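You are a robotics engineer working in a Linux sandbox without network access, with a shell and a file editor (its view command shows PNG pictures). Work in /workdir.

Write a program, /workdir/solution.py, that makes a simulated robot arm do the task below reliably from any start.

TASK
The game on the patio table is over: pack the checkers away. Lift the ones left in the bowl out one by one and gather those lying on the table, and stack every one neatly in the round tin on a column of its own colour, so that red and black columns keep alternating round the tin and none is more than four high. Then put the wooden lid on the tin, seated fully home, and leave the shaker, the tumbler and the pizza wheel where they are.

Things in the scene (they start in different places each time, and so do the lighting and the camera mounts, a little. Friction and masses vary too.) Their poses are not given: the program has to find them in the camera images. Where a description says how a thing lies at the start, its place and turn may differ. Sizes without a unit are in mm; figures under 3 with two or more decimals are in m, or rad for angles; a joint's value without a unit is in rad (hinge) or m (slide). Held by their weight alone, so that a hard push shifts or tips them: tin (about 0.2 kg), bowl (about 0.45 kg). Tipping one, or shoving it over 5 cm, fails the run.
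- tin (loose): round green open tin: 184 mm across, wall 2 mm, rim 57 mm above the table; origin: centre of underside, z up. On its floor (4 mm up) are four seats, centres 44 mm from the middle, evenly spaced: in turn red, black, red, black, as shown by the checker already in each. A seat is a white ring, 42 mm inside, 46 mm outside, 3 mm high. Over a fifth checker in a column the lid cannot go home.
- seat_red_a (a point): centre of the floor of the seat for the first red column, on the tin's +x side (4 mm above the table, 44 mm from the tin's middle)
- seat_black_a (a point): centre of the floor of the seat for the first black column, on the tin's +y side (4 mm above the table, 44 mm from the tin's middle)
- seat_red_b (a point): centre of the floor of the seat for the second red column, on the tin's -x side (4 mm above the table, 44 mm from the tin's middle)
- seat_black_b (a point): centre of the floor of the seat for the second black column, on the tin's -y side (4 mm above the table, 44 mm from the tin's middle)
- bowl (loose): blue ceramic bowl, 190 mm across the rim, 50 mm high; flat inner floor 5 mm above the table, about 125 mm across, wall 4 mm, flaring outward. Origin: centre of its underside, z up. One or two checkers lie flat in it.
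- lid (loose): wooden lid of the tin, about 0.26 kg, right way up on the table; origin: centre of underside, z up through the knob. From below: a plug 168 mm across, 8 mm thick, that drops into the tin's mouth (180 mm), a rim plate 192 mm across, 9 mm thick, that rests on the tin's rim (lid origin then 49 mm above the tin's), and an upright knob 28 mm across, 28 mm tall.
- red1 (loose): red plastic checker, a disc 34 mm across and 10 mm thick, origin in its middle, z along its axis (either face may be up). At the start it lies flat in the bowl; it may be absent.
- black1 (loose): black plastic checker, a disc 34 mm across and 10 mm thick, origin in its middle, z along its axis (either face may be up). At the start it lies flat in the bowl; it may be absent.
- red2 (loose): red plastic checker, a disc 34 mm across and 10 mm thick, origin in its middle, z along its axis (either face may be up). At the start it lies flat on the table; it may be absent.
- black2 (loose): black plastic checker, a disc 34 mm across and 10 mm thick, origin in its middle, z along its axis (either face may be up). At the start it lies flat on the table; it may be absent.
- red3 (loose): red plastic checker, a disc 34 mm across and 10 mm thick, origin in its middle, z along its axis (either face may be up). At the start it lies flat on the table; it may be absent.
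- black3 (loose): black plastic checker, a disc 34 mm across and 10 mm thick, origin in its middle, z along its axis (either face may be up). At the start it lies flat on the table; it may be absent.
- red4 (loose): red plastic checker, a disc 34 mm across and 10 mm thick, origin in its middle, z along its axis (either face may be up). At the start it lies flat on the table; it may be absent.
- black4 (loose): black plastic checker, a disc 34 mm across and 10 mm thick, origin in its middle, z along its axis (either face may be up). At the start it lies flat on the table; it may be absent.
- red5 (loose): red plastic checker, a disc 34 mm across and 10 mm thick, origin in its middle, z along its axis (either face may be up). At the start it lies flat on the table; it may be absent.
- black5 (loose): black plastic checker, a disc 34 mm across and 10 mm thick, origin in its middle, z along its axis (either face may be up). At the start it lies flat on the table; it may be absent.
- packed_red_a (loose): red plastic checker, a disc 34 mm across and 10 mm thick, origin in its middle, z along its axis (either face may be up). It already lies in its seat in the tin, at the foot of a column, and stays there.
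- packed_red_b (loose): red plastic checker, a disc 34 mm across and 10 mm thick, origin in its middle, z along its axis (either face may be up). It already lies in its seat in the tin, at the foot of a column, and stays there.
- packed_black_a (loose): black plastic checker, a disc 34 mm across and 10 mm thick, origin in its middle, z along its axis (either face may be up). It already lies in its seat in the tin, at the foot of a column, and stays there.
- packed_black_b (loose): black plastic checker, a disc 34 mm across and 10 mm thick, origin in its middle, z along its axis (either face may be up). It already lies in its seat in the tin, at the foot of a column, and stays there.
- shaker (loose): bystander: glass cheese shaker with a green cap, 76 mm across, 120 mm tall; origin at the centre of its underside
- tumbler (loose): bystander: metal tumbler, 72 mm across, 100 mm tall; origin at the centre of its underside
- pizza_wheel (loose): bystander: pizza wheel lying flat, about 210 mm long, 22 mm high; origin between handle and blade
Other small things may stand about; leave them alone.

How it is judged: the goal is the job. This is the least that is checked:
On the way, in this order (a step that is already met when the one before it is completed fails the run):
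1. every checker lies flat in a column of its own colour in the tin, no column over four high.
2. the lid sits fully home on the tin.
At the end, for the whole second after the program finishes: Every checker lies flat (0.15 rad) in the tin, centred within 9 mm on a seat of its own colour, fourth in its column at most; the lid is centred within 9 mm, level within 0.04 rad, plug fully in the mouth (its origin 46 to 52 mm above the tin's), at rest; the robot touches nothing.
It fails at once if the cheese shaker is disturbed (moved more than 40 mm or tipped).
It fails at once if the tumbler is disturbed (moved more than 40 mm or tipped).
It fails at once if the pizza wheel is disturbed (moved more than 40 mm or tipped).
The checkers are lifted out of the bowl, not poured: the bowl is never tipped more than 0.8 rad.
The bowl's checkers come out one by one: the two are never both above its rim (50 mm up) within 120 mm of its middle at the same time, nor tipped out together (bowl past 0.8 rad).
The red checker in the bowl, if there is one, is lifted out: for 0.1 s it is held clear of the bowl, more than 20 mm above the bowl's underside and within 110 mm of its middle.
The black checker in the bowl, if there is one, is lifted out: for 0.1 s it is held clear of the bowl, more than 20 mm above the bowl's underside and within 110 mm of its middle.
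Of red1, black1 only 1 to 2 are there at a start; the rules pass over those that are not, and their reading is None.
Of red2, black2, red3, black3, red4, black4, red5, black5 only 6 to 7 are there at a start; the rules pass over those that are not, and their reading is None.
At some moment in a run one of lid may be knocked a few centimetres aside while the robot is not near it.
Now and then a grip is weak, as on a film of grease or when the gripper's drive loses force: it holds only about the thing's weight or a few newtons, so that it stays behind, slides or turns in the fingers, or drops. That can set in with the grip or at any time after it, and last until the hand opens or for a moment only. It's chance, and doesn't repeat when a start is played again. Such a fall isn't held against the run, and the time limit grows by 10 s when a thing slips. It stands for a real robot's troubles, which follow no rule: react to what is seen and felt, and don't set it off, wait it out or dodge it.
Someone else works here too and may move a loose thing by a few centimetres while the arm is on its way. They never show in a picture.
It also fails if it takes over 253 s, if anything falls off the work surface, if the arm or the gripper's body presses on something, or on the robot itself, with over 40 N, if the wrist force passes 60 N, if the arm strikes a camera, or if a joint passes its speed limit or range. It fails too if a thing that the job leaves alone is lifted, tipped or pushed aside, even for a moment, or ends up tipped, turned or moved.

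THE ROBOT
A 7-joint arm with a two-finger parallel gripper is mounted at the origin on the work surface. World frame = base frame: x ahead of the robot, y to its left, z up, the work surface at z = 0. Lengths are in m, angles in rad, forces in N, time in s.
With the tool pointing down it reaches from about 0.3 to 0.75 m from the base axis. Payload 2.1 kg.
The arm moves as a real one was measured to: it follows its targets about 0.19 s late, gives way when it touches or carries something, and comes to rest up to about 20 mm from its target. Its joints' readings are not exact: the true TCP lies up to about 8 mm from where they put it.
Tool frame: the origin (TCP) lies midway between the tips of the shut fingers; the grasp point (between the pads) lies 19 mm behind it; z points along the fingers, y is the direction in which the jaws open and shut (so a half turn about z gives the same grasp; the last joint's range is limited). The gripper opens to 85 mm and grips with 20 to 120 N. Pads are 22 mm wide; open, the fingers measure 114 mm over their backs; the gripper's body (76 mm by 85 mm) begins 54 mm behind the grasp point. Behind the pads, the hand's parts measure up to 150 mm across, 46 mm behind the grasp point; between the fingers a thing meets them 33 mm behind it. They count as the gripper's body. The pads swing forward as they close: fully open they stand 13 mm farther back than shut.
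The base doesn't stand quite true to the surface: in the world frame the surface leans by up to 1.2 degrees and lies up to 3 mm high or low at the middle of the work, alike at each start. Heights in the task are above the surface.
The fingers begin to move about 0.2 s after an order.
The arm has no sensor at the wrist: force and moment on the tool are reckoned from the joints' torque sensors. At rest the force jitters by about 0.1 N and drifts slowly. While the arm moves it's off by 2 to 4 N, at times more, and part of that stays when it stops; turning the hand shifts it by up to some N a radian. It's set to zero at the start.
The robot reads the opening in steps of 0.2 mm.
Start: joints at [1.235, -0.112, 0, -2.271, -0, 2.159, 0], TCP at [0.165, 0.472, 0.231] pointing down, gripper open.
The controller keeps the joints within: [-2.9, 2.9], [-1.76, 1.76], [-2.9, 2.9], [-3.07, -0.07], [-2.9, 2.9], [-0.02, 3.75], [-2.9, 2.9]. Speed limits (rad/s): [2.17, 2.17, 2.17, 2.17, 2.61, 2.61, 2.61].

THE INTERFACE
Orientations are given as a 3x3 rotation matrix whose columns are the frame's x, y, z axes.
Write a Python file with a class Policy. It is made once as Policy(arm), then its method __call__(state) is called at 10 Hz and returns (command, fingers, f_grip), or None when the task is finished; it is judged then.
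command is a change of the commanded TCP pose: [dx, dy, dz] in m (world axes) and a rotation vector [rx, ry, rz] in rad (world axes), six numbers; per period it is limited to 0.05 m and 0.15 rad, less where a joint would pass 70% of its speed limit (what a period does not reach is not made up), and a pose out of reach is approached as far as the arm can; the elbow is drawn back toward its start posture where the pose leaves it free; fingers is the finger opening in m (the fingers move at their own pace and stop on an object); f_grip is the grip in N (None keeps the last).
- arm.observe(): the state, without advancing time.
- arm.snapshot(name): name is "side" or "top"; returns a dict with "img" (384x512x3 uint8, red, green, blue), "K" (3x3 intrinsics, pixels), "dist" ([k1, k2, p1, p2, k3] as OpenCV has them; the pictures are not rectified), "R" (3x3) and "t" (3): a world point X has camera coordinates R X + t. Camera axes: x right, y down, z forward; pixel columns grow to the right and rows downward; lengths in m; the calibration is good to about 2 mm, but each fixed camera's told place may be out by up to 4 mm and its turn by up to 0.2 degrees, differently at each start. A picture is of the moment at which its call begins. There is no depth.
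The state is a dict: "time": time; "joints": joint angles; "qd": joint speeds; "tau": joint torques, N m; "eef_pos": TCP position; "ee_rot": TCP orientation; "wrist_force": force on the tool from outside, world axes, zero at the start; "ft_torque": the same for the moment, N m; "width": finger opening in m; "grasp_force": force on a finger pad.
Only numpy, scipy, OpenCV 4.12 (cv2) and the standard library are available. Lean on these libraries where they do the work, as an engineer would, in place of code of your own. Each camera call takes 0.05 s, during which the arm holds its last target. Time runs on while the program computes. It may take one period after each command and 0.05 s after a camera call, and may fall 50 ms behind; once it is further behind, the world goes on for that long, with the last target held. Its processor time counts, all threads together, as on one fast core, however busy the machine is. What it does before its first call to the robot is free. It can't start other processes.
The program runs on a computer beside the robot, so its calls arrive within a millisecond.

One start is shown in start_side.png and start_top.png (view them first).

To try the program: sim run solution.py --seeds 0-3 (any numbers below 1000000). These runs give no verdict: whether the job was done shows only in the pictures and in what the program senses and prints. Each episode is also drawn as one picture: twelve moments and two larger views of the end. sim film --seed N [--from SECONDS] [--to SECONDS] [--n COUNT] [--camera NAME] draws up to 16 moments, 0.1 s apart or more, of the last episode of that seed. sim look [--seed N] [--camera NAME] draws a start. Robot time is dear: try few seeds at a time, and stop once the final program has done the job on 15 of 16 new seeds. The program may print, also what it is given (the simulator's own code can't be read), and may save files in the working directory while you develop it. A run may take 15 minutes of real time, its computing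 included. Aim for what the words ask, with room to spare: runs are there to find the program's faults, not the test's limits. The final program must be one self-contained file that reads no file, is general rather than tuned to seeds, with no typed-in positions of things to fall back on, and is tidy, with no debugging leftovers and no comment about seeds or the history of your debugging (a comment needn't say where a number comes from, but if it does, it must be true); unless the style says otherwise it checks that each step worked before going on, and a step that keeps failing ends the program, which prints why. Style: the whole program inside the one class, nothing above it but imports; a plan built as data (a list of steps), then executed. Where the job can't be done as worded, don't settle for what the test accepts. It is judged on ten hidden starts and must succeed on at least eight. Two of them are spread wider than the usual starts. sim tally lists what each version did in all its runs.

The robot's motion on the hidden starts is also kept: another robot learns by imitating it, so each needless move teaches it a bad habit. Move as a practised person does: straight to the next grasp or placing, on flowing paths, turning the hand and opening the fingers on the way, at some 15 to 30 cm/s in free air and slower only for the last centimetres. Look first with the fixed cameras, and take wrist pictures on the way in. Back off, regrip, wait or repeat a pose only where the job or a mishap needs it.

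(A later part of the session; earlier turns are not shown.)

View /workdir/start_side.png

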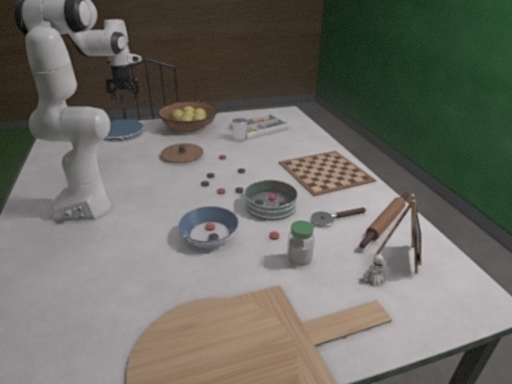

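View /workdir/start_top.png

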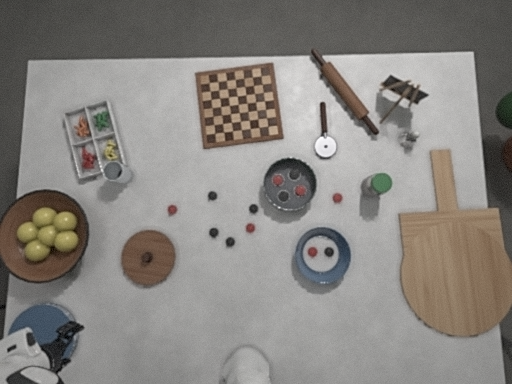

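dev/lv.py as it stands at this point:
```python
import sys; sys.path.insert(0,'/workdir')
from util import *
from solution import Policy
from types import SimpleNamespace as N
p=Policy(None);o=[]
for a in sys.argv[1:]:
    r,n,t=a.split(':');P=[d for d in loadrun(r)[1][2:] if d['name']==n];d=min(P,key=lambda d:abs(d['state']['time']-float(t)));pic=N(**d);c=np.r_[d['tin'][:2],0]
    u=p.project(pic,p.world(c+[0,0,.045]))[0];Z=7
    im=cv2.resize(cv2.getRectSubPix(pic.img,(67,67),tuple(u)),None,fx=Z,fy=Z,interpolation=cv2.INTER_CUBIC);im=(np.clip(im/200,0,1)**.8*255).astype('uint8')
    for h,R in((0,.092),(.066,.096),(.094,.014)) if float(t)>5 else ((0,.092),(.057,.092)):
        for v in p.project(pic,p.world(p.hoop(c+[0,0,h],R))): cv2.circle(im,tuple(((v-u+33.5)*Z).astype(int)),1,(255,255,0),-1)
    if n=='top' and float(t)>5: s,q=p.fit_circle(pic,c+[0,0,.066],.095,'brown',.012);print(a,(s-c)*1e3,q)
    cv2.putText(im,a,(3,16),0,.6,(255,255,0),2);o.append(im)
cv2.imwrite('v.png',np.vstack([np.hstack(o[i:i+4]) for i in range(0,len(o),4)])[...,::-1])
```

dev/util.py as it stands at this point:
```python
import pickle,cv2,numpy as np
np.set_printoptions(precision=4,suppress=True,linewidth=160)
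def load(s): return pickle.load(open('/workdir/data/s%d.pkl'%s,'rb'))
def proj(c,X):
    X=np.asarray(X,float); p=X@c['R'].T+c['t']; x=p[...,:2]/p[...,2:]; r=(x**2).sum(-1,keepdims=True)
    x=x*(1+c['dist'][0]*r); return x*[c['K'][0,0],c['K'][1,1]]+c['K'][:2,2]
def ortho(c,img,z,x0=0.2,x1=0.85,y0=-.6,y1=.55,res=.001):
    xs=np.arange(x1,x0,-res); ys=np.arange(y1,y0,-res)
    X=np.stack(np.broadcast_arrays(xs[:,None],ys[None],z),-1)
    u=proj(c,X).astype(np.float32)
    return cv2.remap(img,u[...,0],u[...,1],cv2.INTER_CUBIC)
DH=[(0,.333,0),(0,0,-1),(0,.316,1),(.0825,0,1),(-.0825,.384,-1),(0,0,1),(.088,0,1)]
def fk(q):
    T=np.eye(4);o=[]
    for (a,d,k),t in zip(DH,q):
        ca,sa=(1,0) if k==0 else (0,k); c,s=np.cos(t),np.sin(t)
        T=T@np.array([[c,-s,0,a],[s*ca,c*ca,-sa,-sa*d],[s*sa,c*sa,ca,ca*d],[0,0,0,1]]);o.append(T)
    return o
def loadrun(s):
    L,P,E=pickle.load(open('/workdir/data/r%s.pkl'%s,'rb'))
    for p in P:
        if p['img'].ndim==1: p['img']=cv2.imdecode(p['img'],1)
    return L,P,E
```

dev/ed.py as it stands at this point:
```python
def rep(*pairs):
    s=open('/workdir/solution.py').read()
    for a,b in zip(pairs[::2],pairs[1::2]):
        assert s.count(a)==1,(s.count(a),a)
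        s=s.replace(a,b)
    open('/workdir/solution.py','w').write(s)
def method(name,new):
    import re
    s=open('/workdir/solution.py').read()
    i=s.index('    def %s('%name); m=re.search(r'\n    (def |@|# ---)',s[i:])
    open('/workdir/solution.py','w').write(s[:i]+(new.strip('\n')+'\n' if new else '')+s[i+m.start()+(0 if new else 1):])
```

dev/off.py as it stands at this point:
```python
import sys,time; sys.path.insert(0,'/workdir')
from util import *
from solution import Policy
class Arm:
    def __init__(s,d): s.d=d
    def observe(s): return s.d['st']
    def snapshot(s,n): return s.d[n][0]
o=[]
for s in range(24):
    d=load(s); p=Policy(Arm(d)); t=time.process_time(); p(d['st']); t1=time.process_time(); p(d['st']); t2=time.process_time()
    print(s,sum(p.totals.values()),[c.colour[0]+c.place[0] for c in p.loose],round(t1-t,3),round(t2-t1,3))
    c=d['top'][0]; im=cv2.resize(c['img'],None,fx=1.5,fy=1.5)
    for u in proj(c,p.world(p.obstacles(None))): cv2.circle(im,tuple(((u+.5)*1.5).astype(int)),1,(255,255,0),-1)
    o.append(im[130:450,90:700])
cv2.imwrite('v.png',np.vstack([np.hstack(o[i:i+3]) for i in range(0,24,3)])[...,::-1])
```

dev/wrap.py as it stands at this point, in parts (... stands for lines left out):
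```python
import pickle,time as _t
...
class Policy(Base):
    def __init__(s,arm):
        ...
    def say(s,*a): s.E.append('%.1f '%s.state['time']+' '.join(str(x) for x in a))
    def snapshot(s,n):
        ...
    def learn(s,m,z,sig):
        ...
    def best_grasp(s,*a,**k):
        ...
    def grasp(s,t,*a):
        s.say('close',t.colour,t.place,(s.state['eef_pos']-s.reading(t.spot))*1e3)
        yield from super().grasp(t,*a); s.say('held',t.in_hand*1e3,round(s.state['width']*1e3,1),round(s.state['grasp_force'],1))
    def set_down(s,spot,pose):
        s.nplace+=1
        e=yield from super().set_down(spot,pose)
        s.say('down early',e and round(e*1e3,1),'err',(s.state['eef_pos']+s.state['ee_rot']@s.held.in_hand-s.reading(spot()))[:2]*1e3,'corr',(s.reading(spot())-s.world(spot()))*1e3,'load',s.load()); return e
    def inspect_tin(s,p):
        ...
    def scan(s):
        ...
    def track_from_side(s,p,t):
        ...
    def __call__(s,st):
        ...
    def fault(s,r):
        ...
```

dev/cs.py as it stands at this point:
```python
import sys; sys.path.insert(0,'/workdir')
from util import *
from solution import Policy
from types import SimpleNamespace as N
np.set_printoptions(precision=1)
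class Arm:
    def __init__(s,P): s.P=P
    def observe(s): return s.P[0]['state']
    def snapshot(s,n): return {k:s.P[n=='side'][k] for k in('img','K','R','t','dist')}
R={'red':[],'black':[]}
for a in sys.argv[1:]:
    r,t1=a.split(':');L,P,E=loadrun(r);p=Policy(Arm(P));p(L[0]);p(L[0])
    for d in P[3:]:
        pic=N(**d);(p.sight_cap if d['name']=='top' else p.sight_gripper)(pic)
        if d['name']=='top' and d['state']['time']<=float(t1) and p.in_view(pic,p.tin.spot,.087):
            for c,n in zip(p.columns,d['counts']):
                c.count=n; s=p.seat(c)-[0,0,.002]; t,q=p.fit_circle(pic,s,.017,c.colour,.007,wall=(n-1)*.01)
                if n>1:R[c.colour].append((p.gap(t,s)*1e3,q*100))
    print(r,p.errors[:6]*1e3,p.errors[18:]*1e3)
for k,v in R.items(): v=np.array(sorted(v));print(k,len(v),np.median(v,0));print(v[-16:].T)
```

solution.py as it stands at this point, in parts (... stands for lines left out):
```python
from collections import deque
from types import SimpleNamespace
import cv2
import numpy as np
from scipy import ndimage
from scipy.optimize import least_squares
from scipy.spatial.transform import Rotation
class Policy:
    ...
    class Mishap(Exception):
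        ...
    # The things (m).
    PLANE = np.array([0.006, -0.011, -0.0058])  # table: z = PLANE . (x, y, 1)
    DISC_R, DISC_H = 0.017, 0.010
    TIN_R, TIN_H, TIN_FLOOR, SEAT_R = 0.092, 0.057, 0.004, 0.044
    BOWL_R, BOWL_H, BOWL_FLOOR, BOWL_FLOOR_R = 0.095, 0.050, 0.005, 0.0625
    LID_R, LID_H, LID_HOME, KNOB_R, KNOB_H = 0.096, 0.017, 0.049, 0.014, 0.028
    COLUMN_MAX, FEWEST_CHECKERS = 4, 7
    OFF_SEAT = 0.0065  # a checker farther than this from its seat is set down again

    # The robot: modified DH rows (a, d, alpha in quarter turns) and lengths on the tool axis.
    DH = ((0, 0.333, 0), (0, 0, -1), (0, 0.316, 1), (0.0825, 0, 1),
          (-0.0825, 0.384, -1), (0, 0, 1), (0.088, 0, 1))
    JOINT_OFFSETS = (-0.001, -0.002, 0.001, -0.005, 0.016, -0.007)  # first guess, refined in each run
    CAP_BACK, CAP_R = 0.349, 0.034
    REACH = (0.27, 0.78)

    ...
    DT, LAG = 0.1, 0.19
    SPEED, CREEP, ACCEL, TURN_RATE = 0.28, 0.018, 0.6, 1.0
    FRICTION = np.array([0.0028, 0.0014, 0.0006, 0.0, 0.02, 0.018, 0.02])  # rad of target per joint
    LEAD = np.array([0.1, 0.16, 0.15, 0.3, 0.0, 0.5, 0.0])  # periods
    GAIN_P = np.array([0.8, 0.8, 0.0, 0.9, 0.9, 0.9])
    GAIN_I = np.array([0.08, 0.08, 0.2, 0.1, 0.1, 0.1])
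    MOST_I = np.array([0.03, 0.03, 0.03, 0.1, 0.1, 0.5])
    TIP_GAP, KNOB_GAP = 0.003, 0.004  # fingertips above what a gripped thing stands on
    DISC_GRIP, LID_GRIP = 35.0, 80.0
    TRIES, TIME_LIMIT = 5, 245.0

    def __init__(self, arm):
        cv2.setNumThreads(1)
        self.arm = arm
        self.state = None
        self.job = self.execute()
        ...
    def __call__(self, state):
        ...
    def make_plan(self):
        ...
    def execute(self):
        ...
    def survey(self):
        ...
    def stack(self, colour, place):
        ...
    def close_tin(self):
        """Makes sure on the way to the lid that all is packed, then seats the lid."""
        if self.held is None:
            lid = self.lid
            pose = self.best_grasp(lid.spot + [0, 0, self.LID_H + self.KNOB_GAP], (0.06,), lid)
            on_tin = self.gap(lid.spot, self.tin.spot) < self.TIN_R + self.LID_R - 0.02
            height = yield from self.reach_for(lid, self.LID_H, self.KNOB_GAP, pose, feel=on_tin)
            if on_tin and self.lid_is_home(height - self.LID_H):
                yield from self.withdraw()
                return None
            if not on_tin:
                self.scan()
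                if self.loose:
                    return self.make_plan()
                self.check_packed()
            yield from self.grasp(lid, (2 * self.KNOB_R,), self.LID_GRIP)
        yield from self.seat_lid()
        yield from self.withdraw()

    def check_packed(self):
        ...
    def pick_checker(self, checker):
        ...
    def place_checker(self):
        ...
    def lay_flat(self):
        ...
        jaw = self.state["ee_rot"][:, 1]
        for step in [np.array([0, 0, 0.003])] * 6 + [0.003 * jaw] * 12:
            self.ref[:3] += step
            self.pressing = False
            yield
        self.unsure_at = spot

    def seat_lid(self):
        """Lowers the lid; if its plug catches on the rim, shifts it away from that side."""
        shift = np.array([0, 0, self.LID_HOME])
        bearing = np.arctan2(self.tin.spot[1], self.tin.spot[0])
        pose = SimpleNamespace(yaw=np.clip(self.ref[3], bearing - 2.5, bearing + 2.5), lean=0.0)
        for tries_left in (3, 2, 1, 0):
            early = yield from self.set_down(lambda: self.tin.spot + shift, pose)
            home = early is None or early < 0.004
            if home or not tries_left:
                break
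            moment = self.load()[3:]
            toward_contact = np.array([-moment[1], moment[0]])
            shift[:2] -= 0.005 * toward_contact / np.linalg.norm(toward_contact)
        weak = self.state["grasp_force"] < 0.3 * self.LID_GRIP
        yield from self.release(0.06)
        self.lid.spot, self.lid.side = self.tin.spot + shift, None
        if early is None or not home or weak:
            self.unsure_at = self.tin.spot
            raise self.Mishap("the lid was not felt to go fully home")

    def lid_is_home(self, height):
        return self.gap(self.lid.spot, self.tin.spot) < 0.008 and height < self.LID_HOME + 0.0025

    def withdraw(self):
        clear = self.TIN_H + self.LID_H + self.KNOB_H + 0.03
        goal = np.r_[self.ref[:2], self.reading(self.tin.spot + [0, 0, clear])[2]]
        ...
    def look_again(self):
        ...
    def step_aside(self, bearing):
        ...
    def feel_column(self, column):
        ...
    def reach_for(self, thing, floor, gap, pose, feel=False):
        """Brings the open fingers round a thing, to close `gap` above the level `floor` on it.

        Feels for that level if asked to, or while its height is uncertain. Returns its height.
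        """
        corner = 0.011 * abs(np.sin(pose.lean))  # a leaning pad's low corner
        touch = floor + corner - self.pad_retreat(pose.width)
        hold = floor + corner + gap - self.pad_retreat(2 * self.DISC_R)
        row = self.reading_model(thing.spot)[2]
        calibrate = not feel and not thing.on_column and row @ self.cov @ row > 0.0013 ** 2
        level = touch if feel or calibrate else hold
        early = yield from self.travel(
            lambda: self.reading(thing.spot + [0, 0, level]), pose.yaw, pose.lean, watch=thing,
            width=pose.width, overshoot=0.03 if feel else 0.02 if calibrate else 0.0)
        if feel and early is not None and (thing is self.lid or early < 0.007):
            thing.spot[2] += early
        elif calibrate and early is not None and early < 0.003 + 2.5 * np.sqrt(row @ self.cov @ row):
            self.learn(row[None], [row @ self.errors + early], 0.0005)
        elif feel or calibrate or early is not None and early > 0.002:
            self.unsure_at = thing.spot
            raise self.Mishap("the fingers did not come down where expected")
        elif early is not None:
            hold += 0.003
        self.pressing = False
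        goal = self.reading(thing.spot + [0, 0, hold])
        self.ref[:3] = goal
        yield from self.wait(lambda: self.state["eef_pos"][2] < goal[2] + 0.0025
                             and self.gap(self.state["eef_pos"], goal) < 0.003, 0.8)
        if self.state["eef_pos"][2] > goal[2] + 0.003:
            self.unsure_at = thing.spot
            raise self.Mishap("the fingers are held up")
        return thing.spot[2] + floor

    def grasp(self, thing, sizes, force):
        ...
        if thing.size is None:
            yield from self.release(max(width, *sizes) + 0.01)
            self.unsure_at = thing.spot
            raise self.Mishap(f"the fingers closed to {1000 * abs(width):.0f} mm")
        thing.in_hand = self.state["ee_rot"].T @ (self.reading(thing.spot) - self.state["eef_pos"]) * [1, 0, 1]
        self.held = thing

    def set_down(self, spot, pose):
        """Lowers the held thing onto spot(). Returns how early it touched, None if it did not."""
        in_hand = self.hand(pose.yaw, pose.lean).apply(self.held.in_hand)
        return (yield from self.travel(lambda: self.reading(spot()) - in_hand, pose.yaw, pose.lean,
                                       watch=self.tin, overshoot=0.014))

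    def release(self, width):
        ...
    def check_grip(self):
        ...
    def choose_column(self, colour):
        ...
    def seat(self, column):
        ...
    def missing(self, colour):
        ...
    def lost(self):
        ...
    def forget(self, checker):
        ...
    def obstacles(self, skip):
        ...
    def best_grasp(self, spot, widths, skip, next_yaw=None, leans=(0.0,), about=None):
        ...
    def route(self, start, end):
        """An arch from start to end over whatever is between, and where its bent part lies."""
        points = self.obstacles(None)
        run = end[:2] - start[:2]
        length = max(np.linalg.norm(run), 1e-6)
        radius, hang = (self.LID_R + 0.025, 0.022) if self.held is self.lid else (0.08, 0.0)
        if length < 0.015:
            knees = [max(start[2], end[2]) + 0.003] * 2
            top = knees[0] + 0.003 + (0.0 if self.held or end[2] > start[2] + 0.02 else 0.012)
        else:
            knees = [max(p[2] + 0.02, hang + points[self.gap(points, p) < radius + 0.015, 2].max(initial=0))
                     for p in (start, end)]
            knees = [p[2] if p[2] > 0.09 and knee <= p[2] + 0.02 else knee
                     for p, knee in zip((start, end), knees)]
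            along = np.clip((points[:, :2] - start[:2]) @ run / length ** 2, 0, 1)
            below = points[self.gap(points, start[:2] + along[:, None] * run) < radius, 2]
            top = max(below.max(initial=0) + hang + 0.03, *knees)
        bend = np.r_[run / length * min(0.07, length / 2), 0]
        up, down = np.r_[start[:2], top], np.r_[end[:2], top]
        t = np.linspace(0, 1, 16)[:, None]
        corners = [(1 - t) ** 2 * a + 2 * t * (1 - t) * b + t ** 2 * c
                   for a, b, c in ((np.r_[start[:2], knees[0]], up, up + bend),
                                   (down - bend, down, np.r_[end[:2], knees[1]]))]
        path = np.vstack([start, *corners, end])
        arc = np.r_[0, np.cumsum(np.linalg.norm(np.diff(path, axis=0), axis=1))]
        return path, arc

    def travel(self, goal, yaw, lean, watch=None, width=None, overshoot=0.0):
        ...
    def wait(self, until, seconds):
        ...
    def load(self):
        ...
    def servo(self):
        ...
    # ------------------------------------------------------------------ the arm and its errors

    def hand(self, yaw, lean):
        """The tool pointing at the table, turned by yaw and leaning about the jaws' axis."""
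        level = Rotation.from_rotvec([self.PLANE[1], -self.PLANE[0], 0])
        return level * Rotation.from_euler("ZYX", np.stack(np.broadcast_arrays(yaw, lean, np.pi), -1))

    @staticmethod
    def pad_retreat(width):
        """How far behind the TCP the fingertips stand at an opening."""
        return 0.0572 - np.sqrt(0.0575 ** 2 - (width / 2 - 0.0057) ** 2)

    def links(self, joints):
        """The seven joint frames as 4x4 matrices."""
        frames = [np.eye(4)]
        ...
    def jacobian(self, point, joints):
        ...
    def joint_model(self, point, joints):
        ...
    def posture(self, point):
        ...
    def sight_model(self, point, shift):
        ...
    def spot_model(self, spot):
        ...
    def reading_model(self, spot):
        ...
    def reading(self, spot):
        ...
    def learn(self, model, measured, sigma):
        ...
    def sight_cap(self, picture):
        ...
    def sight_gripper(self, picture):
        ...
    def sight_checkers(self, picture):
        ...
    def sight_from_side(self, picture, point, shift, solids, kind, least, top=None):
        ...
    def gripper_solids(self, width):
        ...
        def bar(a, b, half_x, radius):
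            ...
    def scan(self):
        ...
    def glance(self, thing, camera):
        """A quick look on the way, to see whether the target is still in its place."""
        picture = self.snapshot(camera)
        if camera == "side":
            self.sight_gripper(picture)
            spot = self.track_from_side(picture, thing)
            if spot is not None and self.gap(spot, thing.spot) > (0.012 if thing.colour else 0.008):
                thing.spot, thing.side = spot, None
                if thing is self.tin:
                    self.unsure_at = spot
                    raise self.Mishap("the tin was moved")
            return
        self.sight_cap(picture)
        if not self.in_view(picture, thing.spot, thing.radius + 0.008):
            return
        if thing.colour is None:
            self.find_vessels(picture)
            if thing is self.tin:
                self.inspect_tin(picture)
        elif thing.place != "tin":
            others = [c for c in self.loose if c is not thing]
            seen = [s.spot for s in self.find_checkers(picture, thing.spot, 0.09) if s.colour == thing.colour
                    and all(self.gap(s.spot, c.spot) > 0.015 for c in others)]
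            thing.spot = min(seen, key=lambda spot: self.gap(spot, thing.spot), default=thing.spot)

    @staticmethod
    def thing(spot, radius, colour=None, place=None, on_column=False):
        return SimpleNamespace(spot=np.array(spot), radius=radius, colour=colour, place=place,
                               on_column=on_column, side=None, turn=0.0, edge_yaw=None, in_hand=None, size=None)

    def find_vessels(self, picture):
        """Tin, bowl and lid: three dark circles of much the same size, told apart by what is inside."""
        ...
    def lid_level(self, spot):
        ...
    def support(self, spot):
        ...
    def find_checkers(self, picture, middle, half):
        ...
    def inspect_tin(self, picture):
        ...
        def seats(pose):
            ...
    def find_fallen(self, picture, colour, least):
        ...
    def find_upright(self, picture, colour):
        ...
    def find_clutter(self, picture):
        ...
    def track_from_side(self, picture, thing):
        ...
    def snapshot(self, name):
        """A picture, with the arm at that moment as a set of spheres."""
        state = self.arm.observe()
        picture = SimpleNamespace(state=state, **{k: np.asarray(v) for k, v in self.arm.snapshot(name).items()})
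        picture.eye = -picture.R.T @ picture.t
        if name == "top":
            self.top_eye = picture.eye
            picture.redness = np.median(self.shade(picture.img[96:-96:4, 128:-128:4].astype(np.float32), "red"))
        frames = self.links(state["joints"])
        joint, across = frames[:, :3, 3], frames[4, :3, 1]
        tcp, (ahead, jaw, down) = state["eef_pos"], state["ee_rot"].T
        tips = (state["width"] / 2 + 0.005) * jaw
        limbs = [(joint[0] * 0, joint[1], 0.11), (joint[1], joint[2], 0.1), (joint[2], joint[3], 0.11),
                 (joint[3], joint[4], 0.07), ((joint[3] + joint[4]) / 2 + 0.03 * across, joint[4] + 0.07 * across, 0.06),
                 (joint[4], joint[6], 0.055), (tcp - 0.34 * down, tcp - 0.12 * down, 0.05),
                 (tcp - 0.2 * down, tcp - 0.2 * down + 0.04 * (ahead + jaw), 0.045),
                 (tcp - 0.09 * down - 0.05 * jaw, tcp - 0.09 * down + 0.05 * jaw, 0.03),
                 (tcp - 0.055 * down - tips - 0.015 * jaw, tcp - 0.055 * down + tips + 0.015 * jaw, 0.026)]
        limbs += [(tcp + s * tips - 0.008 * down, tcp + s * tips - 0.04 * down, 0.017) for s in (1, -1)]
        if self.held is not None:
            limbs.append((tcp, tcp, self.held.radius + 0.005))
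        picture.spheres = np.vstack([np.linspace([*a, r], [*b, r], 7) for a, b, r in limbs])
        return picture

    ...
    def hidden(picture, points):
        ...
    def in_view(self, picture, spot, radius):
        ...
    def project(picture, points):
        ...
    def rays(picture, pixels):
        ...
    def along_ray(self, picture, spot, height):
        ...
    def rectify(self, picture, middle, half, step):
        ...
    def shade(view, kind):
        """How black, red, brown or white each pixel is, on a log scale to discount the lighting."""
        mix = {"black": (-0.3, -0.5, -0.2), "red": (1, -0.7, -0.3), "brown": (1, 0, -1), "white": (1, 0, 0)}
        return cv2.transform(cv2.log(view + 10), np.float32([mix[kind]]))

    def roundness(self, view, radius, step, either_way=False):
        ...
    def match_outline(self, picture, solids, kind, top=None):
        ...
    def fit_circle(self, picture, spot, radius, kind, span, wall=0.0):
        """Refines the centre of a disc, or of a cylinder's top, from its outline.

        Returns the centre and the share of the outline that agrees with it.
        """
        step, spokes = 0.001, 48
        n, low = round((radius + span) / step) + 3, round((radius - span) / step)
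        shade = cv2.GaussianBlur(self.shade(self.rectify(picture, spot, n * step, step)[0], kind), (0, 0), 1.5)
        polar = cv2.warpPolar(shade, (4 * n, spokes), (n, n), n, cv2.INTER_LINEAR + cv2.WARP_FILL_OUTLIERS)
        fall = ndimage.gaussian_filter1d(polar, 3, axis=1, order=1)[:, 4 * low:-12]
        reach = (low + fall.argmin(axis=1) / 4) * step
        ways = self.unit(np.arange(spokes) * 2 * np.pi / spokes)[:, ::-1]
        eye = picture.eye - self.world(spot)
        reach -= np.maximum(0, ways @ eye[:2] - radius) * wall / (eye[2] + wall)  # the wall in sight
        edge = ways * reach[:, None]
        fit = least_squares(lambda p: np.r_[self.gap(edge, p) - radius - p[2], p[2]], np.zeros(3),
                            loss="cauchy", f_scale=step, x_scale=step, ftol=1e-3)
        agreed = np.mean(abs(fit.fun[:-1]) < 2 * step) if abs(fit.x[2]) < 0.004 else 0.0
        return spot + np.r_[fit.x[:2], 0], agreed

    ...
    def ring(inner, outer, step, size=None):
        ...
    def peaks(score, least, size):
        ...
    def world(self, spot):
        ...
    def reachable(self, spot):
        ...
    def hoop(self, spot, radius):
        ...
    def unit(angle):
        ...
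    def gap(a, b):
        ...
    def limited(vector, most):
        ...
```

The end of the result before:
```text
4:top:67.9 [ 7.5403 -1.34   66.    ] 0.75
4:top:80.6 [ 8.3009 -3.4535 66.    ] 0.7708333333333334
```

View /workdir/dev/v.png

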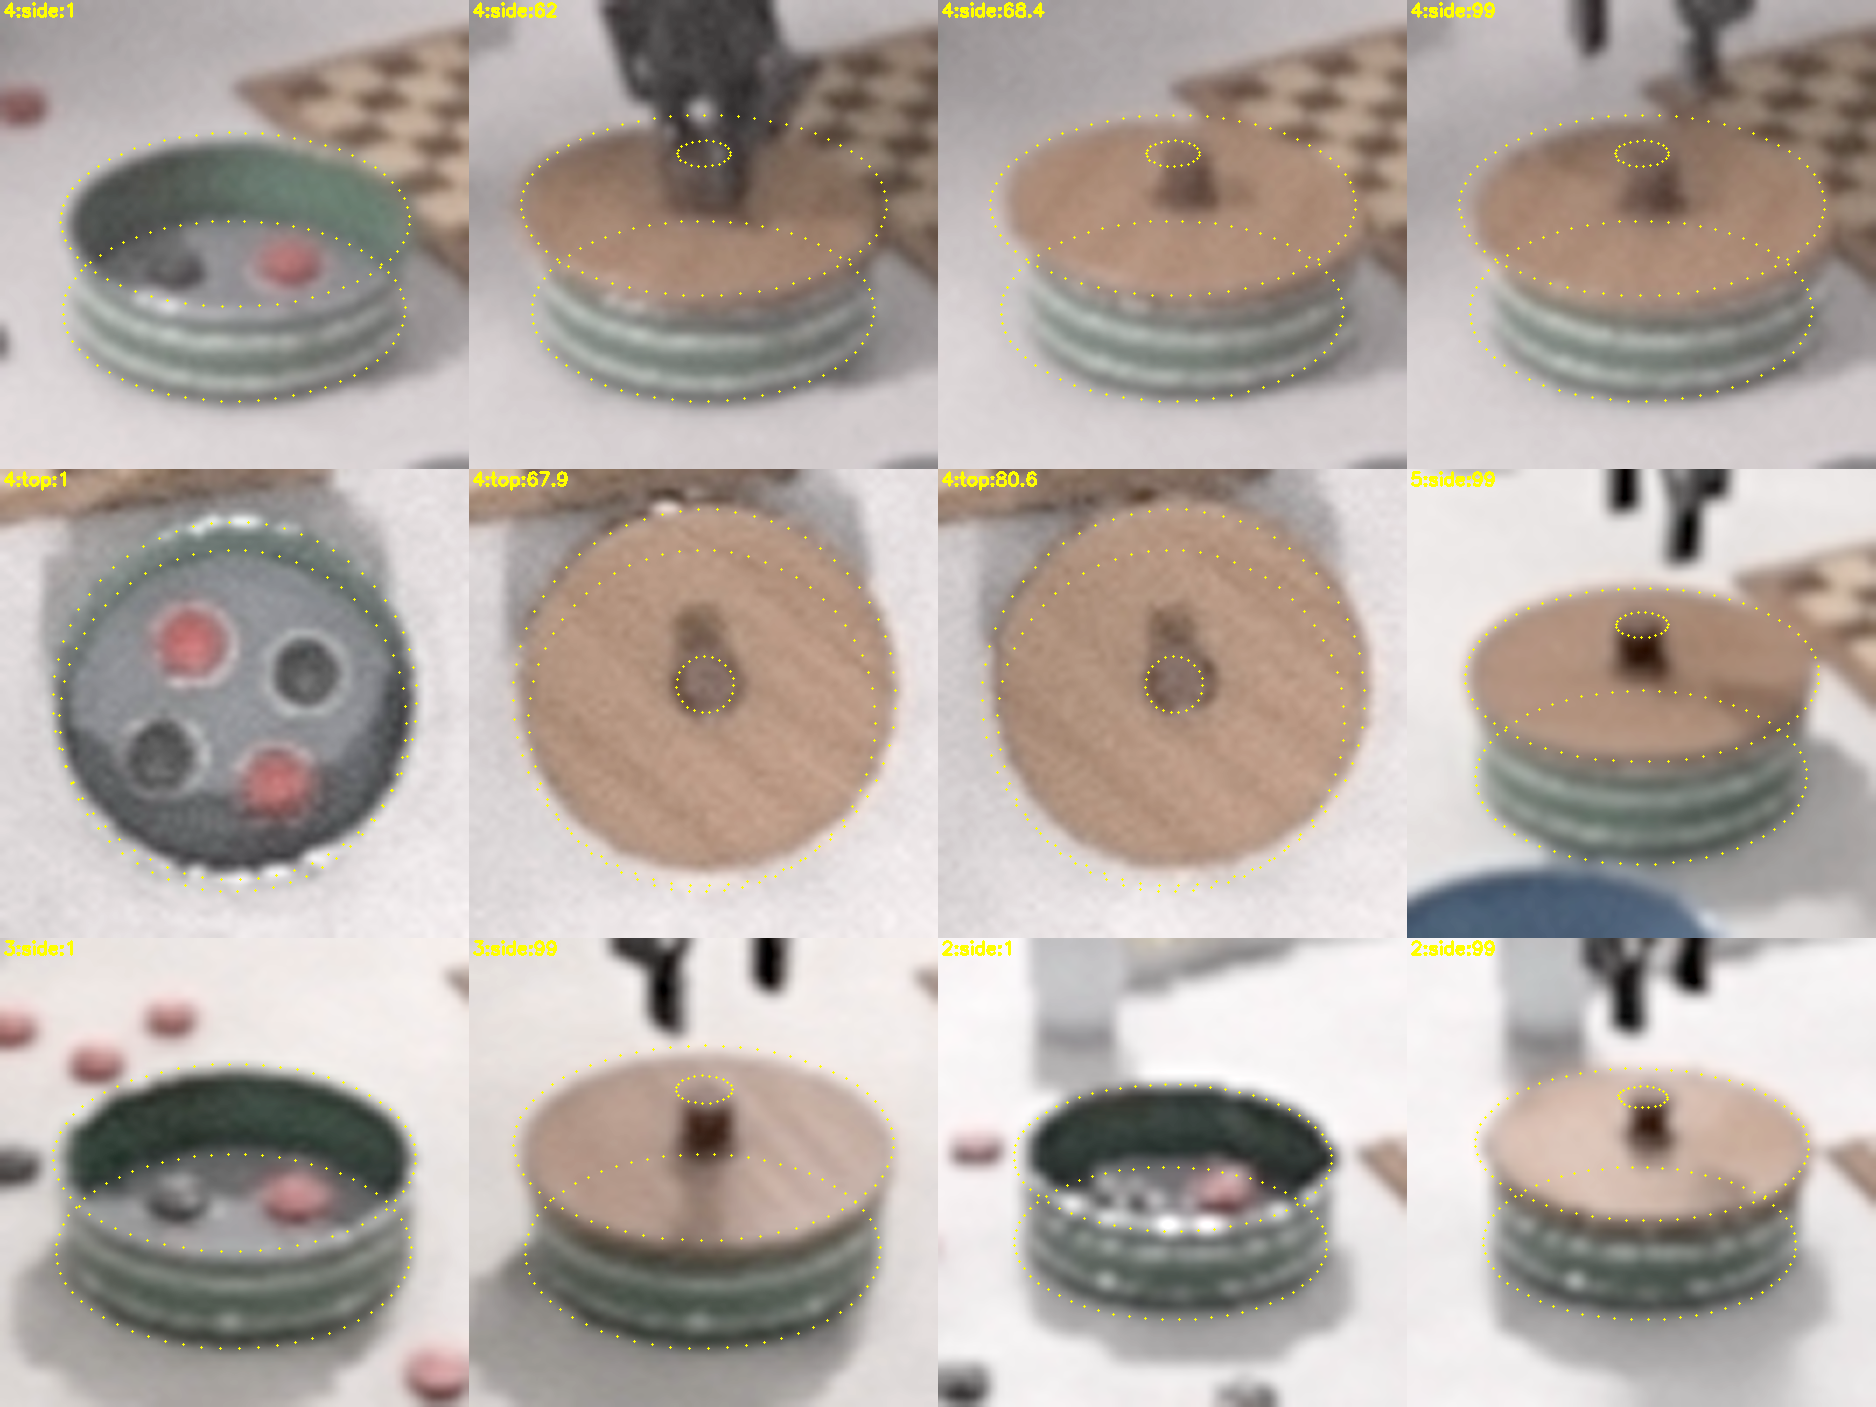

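```bash
cd /workdir/dev; python3 lv.py 4:side:58.3 4:top:58.1 4:side:61.1 4:side:61.3 4:side:61.6 4:side:61.8 4:side:63.4 4:side:64.3; cp v.png t.png; python3 - <<'E'
import sys; sys.path.insert(0,'/workdir')
from util import *
from solution import Policy
from types import SimpleNamespace as N
np.set_printoptions(precision=2)
L,P,E=loadrun(4)
for l in L:
    if 61.5<l['time']<65.5: print('%.1f'%l['time'],l['eef_pos']*1e3,l['wrist_force'],l['ft_torque'],l['ee_rot'][:2,2]*1e3)
class Arm:
    def __init__(s,d): s.d=d
    def observe(s): return s.d['st']
    def snapshot(s,n): return s.d[n][0]
o=[]
for s in range(12):
    d=load(s); p=Policy(Arm(d)); p(d['st']); pic=p.snapshot('top'); c=p.lid.spot
    k,q=p.fit_circle(pic,c+[0,0,.031],.015,'black',.007); b,q2=p.fit_circle(pic,c+[0,0,.017],.095,'black',.007)
    print(s,c[:2],(k-c)[:2]*1e3,round(q,2),(b-c)[:2]*1e3,round(q2,2))
    v=p.rectify(pic,c+[0,0,.017],.11,.0007)[0].clip(0,255).astype('uint8')[::-1,::-1].copy(); n=len(v)//2; cv2.circle(v,(n,n),137,(255,255,0),1);cv2.circle(v,(n,n),20,(255,255,0),1);o.append(v)
cv2.imwrite('v.png',np.vstack([np.hstack(o[:6]),np.hstack(o[6:])])[...,::-1])
E
```

View /workdir/dev/t.png

View /workdir/dev/v.png

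```text
4:top:58.1 [ 0.1035 -2.0584 66.    ] 0.0
61.6 [669.96 -83.08  82.13] [ 0.24  1.55 -3.1 ] [ 0.21  0.04 -0.04] [ 1.44 -8.68]
61.7 [670.32 -84.79  75.88] [ 0.98  3.37 -1.49] [ 0.43 -0.05 -0.04] [ 1.19 -9.56]
61.8 [670.99 -84.84  74.21] [ 1.18  3.04 -1.36] [ 0.39 -0.09 -0.03] [  2.49 -10.61]
62.0 [671.91 -84.49  74.18] [ 0.84  3.29 -0.53] [ 0.52 -0.02 -0.02] [  4.52 -13.23]
62.1 [672.08 -84.46  74.15] [0.21 3.97 0.42] [ 0.68  0.13 -0.08] [  4.85 -14.61]
62.2 [672.06 -84.51  74.08] [-0.1   4.06  1.39] [ 0.72  0.2  -0.08] [  4.66 -15.74]
62.3 [672.07 -84.54  74.01] [-0.46  3.95  2.52] [ 0.74  0.32 -0.08] [  4.58 -16.7 ]
62.4 [672.12 -84.59  73.97] [-1.15  4.29  3.18] [ 0.78  0.48 -0.11] [  4.61 -17.62]
62.5 [671.05 -84.76  74.44] [ 0.26  3.94 -1.33] [ 0.56  0.04 -0.09] [ -1.14 -17.59]
62.6 [669.8  -86.92  74.51] [-0.01  3.66 -1.58] [ 0.59  0.03 -0.09] [ -8.63 -18.71]
62.7 [670.87 -87.51  74.39] [-1.3   4.03 -0.85] [ 0.62  0.28 -0.15] [ -7.19 -19.07]
62.8 [673.66 -87.65  74.19] [-1.61  4.11  0.78] [ 0.47  0.43 -0.14] [  0.61 -18.71]
62.9 [675.85 -88.05  74.08] [-1.76  2.71  0.15] [ 0.31  0.46 -0.11] [  6.29 -17.93]
63.0 [676.59 -88.2   74.06] [-2.49  2.84  1.07] [ 0.3   0.58 -0.14] [  7.57 -16.04]
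63.1 [676.64 -88.2   73.98] [-2.52  2.96  2.1 ] [ 0.28  0.56 -0.13] [  7.66 -14.69]
63.2 [676.6  -88.15  73.88] [-2.24  3.17  2.88] [ 0.26  0.47 -0.13] [  7.52 -14.41]
63.3 [676.6  -88.09  73.73] [-2.22  2.76  2.99] [ 0.15  0.46 -0.12] [  7.35 -15.25]
63.4 [675.96 -87.82  74.16] [-0.5   2.43 -0.89] [ 0.19  0.07 -0.14] [  3.41 -14.36]
63.6 [676.05 -84.66  74.48] [0.35 1.64 0.11] [ 0.11  0.04 -0.06] [ 1.69 -9.44]
63.7 [676.47 -83.06  74.49] [ 0.3   1.57 -0.39] [ 0.16  0.13 -0.02] [ 2.46 -9.6 ]
63.8 [677.19 -82.45  74.45] [0.22 1.59 0.06] [0.26 0.18 0.  ] [  4.54 -11.13]
63.9 [677.45 -82.32  74.43] [-0.33  1.77  1.37] [ 0.3   0.35 -0.02] [  5.25 -12.47]
64.0 [677.43 -82.33  74.37] [-0.3   1.83  2.36] [0.36 0.36 0.03] [  5.13 -12.73]
64.1 [677.45 -82.36  74.26] [-0.8   1.79  3.47] [0.35 0.46 0.04] [  5.25 -12.38]
64.2 [677.48 -82.38  74.17] [-1.21  1.73  4.29] [0.32 0.56 0.03] [  5.36 -12.11]
64.3 [676.75 -82.29  74.6 ] [ 0.96  2.69 -1.87] [ 0.38 -0.11 -0.02] [  1.26 -11.01]
64.4 [676.03 -82.53  74.52] [ 0.75  3.22 -0.12] [ 0.49 -0.02 -0.03] [ -4.48 -10.06]
64.5 [676.85 -82.78  74.48] [0.1  3.65 0.81] [ 0.55  0.22 -0.02] [ -3.52 -10.18]
64.7 [680.55 -83.58  74.45] [-1.87  4.59  0.15] [ 0.81  0.55 -0.14] [  6.31 -11.29]
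64.8 [681.71 -83.89  74.43] [-2.08  4.83  1.69] [ 0.84  0.65 -0.15] [  8.34 -11.59]
64.9 [682.   -83.99  74.37] [-1.59  4.3   2.67] [ 0.77  0.58 -0.15] [  8.62 -11.65]
65.0 [681.98 -84.01  74.31] [-1.35  4.34  3.39] [ 0.79  0.53 -0.19] [  8.53 -11.81]
65.1 [682.   -84.01  74.28] [-1.86  4.04  3.43] [ 0.74  0.63 -0.17] [  8.48 -12.19]
65.2 [682.25 -84.13  74.52] [-0.97  3.95  0.16] [ 0.7   0.43 -0.11] [  8.97 -12.78]
65.3 [682.46 -84.57  74.63] [0.15 4.09 0.69] [ 0.58  0.1  -0.1 ] [  9.27 -13.71]
65.4 [683.05 -85.09  75.23] [-0.02  4.47 -0.26] [ 0.68  0.08 -0.1 ] [ 10.56 -14.59]
65.5 [683.44 -85.36  75.62] [-0.2   4.98 -0.33] [ 0.76  0.12 -0.14] [ 11.4 -15.1]
0 [ 0.41 -0.39] [-0.45  1.98] 0.79 [-0.4   0.15] 0.75
1 [ 0.44 -0.42] [0.73 0.58] 0.85 [0.07 0.14] 0.96
2 [ 0.54 -0.21] [0.22 2.46] 0.94 [ 0.07 -0.12] 0.9
3 [ 0.36 -0.43] [0.53 1.44] 0.6 [-0.49 -0.07] 0.81
4 [ 0.47 -0.4 ] [-2.94  0.87] 0.96 [0.86 0.22] 0.75
5 [0.36 0.44] [-0.79  0.04] 0.75 [ 0.16 -1.48] 0.0
6 [0.4  0.22] [-1.9   0.11] 0.85 [-0.17 -0.44] 0.81
7 [ 0.47 -0.35] [1.18 2.28] 0.75 [-0.43  0.16] 0.77
8 [0.34 0.4 ] [-0.65 -0.75] 0.73 [ 0.08 -0.6 ] 0.71
9 [0.36 0.35] [-0.1   0.42] 0.85 [-0.31 -1.42] 0.0
10 [ 0.41 -0.37] [0.39 0.54] 0.83 [-0.42 -0.01] 0.79
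11 [0.43 0.4 ] [-0.68 -0.06] 0.83 [ 0.37 -0.31] 0.83
```

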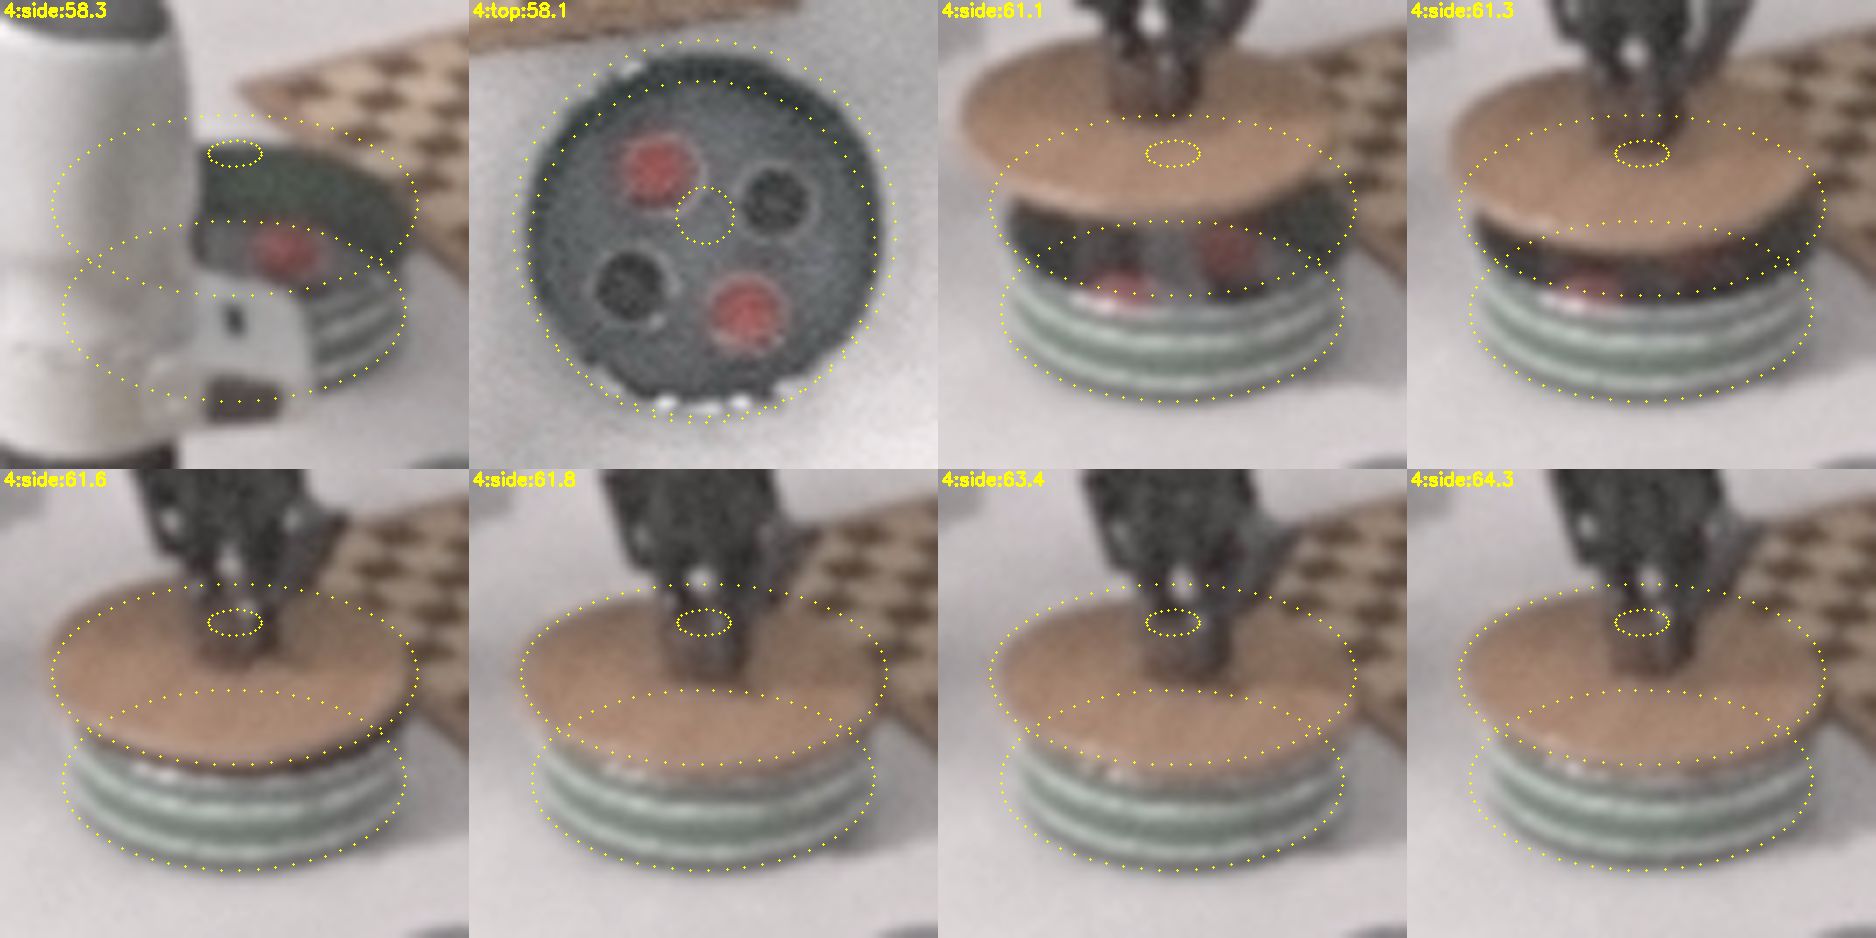

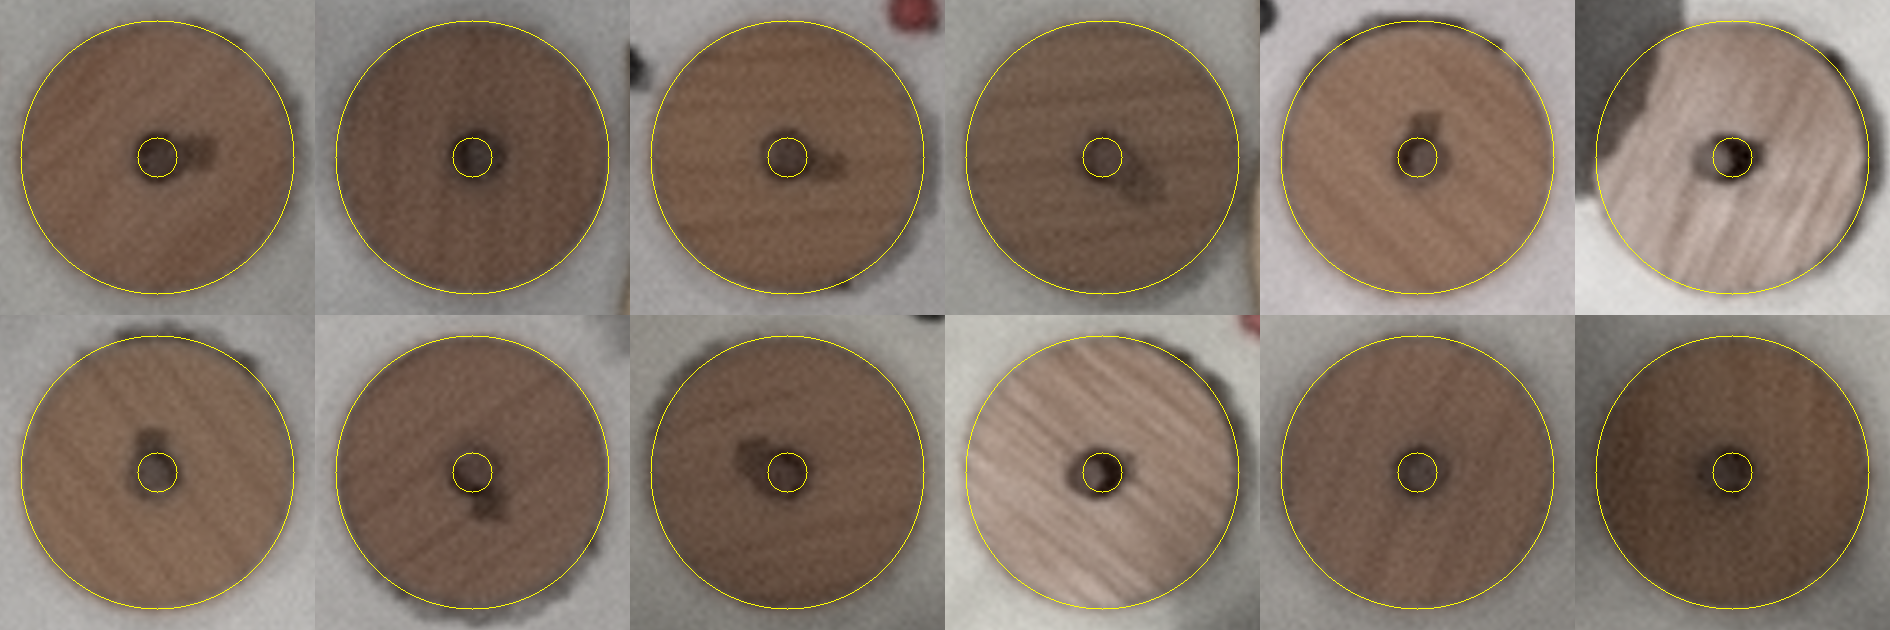

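```bash
cd /workdir/dev; cat >> cs.py <<'E'
E
sed -i 's/R\[c.colour\].append((p.gap(t,s)\*1e3,q\*100))/R[c.colour].append((p.gap(t,s)*1e3,q*100,*(t-s)[:2]*1e3))/; s/print(v\[-16:\].T)/print(v[-16:,:2].T, v[:,1].min())/' cs.py; python3 cs.py 2:69 3:57 4:59 5:52 | tail -6; python3 - <<'E'
from ed import *
rep('''        shade = cv2.GaussianBlur(self.shade(self.rectify(picture, spot, n * step, step)[0], kind), (0, 0), 1.5)
''','''        view, _ = self.rectify(picture, spot, n * step, step)
        if kind in ("red", "brown"):  # colour differences in linear light: shadows round the thing vanish
            shade = (view.clip(0) / picture.white) ** 2.2 @ np.float32(self.MIX[kind])
        else:
            shade = self.shade(view, kind)
        shade = cv2.GaussianBlur(shade, (0, 0), 1.5)
''','''        mix = {"black": (-0.3, -0.5, -0.2), "red": (1, -0.7, -0.3), "brown": (1, 0, -1), "white": (1, 0, 0)}
        return cv2.transform(cv2.log(view + 10), np.float32([mix[kind]]))''','''        return cv2.transform(cv2.log(view + 10), np.float32([self.MIX[kind]]))''','''    @staticmethod
    def shade(view''','''    def shade(self, view''','''is set down again
''','''is set down again
    MIX = {"black": (-0.3, -0.5, -0.2), "red": (1, -0.7, -0.3), "brown": (1, 0, -1), "white": (1, 0, 0)}
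''','''            picture.redness = np.median(self.shade(picture.img[96:-96:4, 128:-128:4].astype(np.float32), "red"))
''','''            table = picture.img[96:-96:4, 128:-128:4].astype(np.float32)
            picture.redness = np.median(self.shade(table, "red"))
            picture.white = np.median(table / (table[..., 1:2] + 1), axis=(0, 1)) * 255
''')
method('seat_lid','''
    def seat_lid(self):
        """Lowers the lid; if its plug catches on the rim, lifts it and shifts it away from that side."""
        shift = np.array([0, 0, self.TIN_H])
        bearing = np.arctan2(self.tin.spot[1], self.tin.spot[0])
        pose = SimpleNamespace(yaw=np.clip(self.ref[3], bearing - 2.5, bearing + 2.5), lean=0.0)
        for tries_left in (3, 2, 1, 0):
            early = yield from self.set_down(lambda: self.tin.spot + shift, pose, 0.024)
            home = early is None or self.TIN_H + early < self.LID_HOME + 0.003
            if home or not tries_left:
                break
            moment = self.load()[3:]
            toward_contact = np.array([-moment[1], moment[0]])
            shift[:2] -= 0.006 * toward_contact / np.linalg.norm(toward_contact)
        weak = self.state["grasp_force"] < 0.3 * self.LID_GRIP
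        yield from self.release(self.LID_OPENING)
        self.lid.spot, self.lid.side = np.r_[self.tin.spot[:2] + shift[:2], self.LID_HOME], None
        if early is None or not home or weak:
            self.unsure_at = self.tin.spot
            raise self.Mishap("the lid was not felt to go fully home")
''')
rep('def set_down(self, spot, pose):','def set_down(self, spot, pose, overshoot=0.014):','watch=self.tin, overshoot=0.014','watch=self.tin, overshoot=overshoot',
'(0.06,), lid)','(self.LID_OPENING,), lid)','    DISC_GRIP, LID_GRIP = 35.0, 80.0\n','    DISC_GRIP, LID_GRIP, LID_OPENING = 35.0, 80.0, 0.054\n',
'''        calibrate = not feel and not thing.on_column and row @ self.cov @ row > 0.0013 ** 2
''','''        doubt = np.sqrt(row @ self.cov @ row)
        calibrate = not feel and not thing.on_column and doubt > (0.0007 if thing is self.lid else 0.0013)
''','2.5 * np.sqrt(row @ self.cov @ row)','2.5 * doubt',
'''        return self.gap(self.lid.spot, self.tin.spot) < 0.008 and height < self.LID_HOME + 0.0025''','''        return self.gap(self.lid.spot, self.tin.spot) < 0.012 and abs(height - self.LID_HOME) < 0.0025''',
'''            knees = [max(start[2], end[2]) + 0.003] * 2
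            top = knees[0] + 0.003 + (0.0 if self.held or end[2] > start[2] + 0.02 else 0.012)
''','''            top = max(start[2] + 0.002, end[2] + (0.002 if end[2] > start[2] + 0.02 else 0.035))
            knees = [top - 0.001] * 2
''',
'(0.012 if thing.colour else 0.008)','(0.012 if thing.colour else 0.007)')
s=open('wrap.py').read()
s=s.replace("set_down(s,spot,pose)","set_down(s,spot,*a)").replace("set_down(spot,pose)","set_down(spot,*a)")
open('wrap.py','w').write(s)
E
python3 cs.py 2:69 3:57 4:59 5:52|tail -6;  OPENBLAS_NUM_THREADS=1 python3 off.py | cut -d' ' -f1,2 | tr '\n' ';'; python3 - <<'E'
import sys; sys.path.insert(0,'/workdir')
from util import *
from solution import Policy
np.set_printoptions(precision=1)
class Arm:
    def __init__(s,d): s.d=d
    def observe(s): return s.d['st']
    def snapshot(s,n): return s.d[n][0]
for s in range(24):
    d=load(s); p=Policy(Arm(d)); p(d['st']); pic=p.snapshot('top'); c=p.lid.spot
    k,q=p.fit_circle(pic,c+[0,0,.028],.015,'black',.007); b,q2=p.fit_circle(pic,c+[0,0,.017],.095,'brown',.007)
    print(s,(k-c)[:2]*1e3,round(q2,2),round(min(p.fit_circle(pic,c.spot+[0,0,.006],.015,'red',.006)[1] for c in p.loose if c.colour=='red'),2),end=' | ')
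E
```

```text
red 136 [ 1.8 80.2 -0.   0.1]
[[ 3.9  4.   4.   4.   4.1  4.2  4.3  4.3  4.3  4.4  4.5  4.6  4.9  4.9  5.3  5.5]
 [77.1 87.5 81.2 70.8 70.8 77.1 72.9 68.8 66.7 72.9 70.8 66.7 72.9 66.7 79.2 75. ]] 43.75
black 117 [ 1.2 91.7 -0.7 -0.3]
[[  2.1   2.2   2.3   2.3   2.4   2.4   2.4   2.5   2.5   2.6   2.7   2.7   2.8   2.9   3.    3.2]
 [ 87.5  70.8  95.8 100.   93.8  95.8  91.7  95.8  83.3  93.8  95.8  91.7  87.5  81.2  91.7  79.2]] 70.83333333333334
0.0 s, survey: cannot find the tin, the bowl and the lid
0.0 s,;0 0;0.0 s,;1 0;2 10;0.0 s,;3 0;4 11;0.0 s,;5 0;6 10;7 11;0.0 s,;8 0;9 8;0.0 s,;10 0;0.0 s,;11 0;0.0 s,;12 0;0.0 s,;13 0;0.0 s,;14 0;0.0 s,;15 0;0.0 s,;16 0;0.0 s,;17 0;18 12;0.0 s,;19 0;0.0 s,;20 0;21 11;22 9;23 8;
Traceback (most recent call last):
  File "/workdir/dev/cs.py", line 15, in <module>
    if d['name']=='top' and d['state']['time']<=float(t1) and p.in_view(pic,p.tin.spot,.087):
                                                                            ^^^^^^^^^^
AttributeError: 'NoneType' object has no attribute 'spot'
Traceback (most recent call last):
  File "<stdin>", line 10, in <module>
AttributeError: 'NoneType' object has no attribute 'spot'
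```

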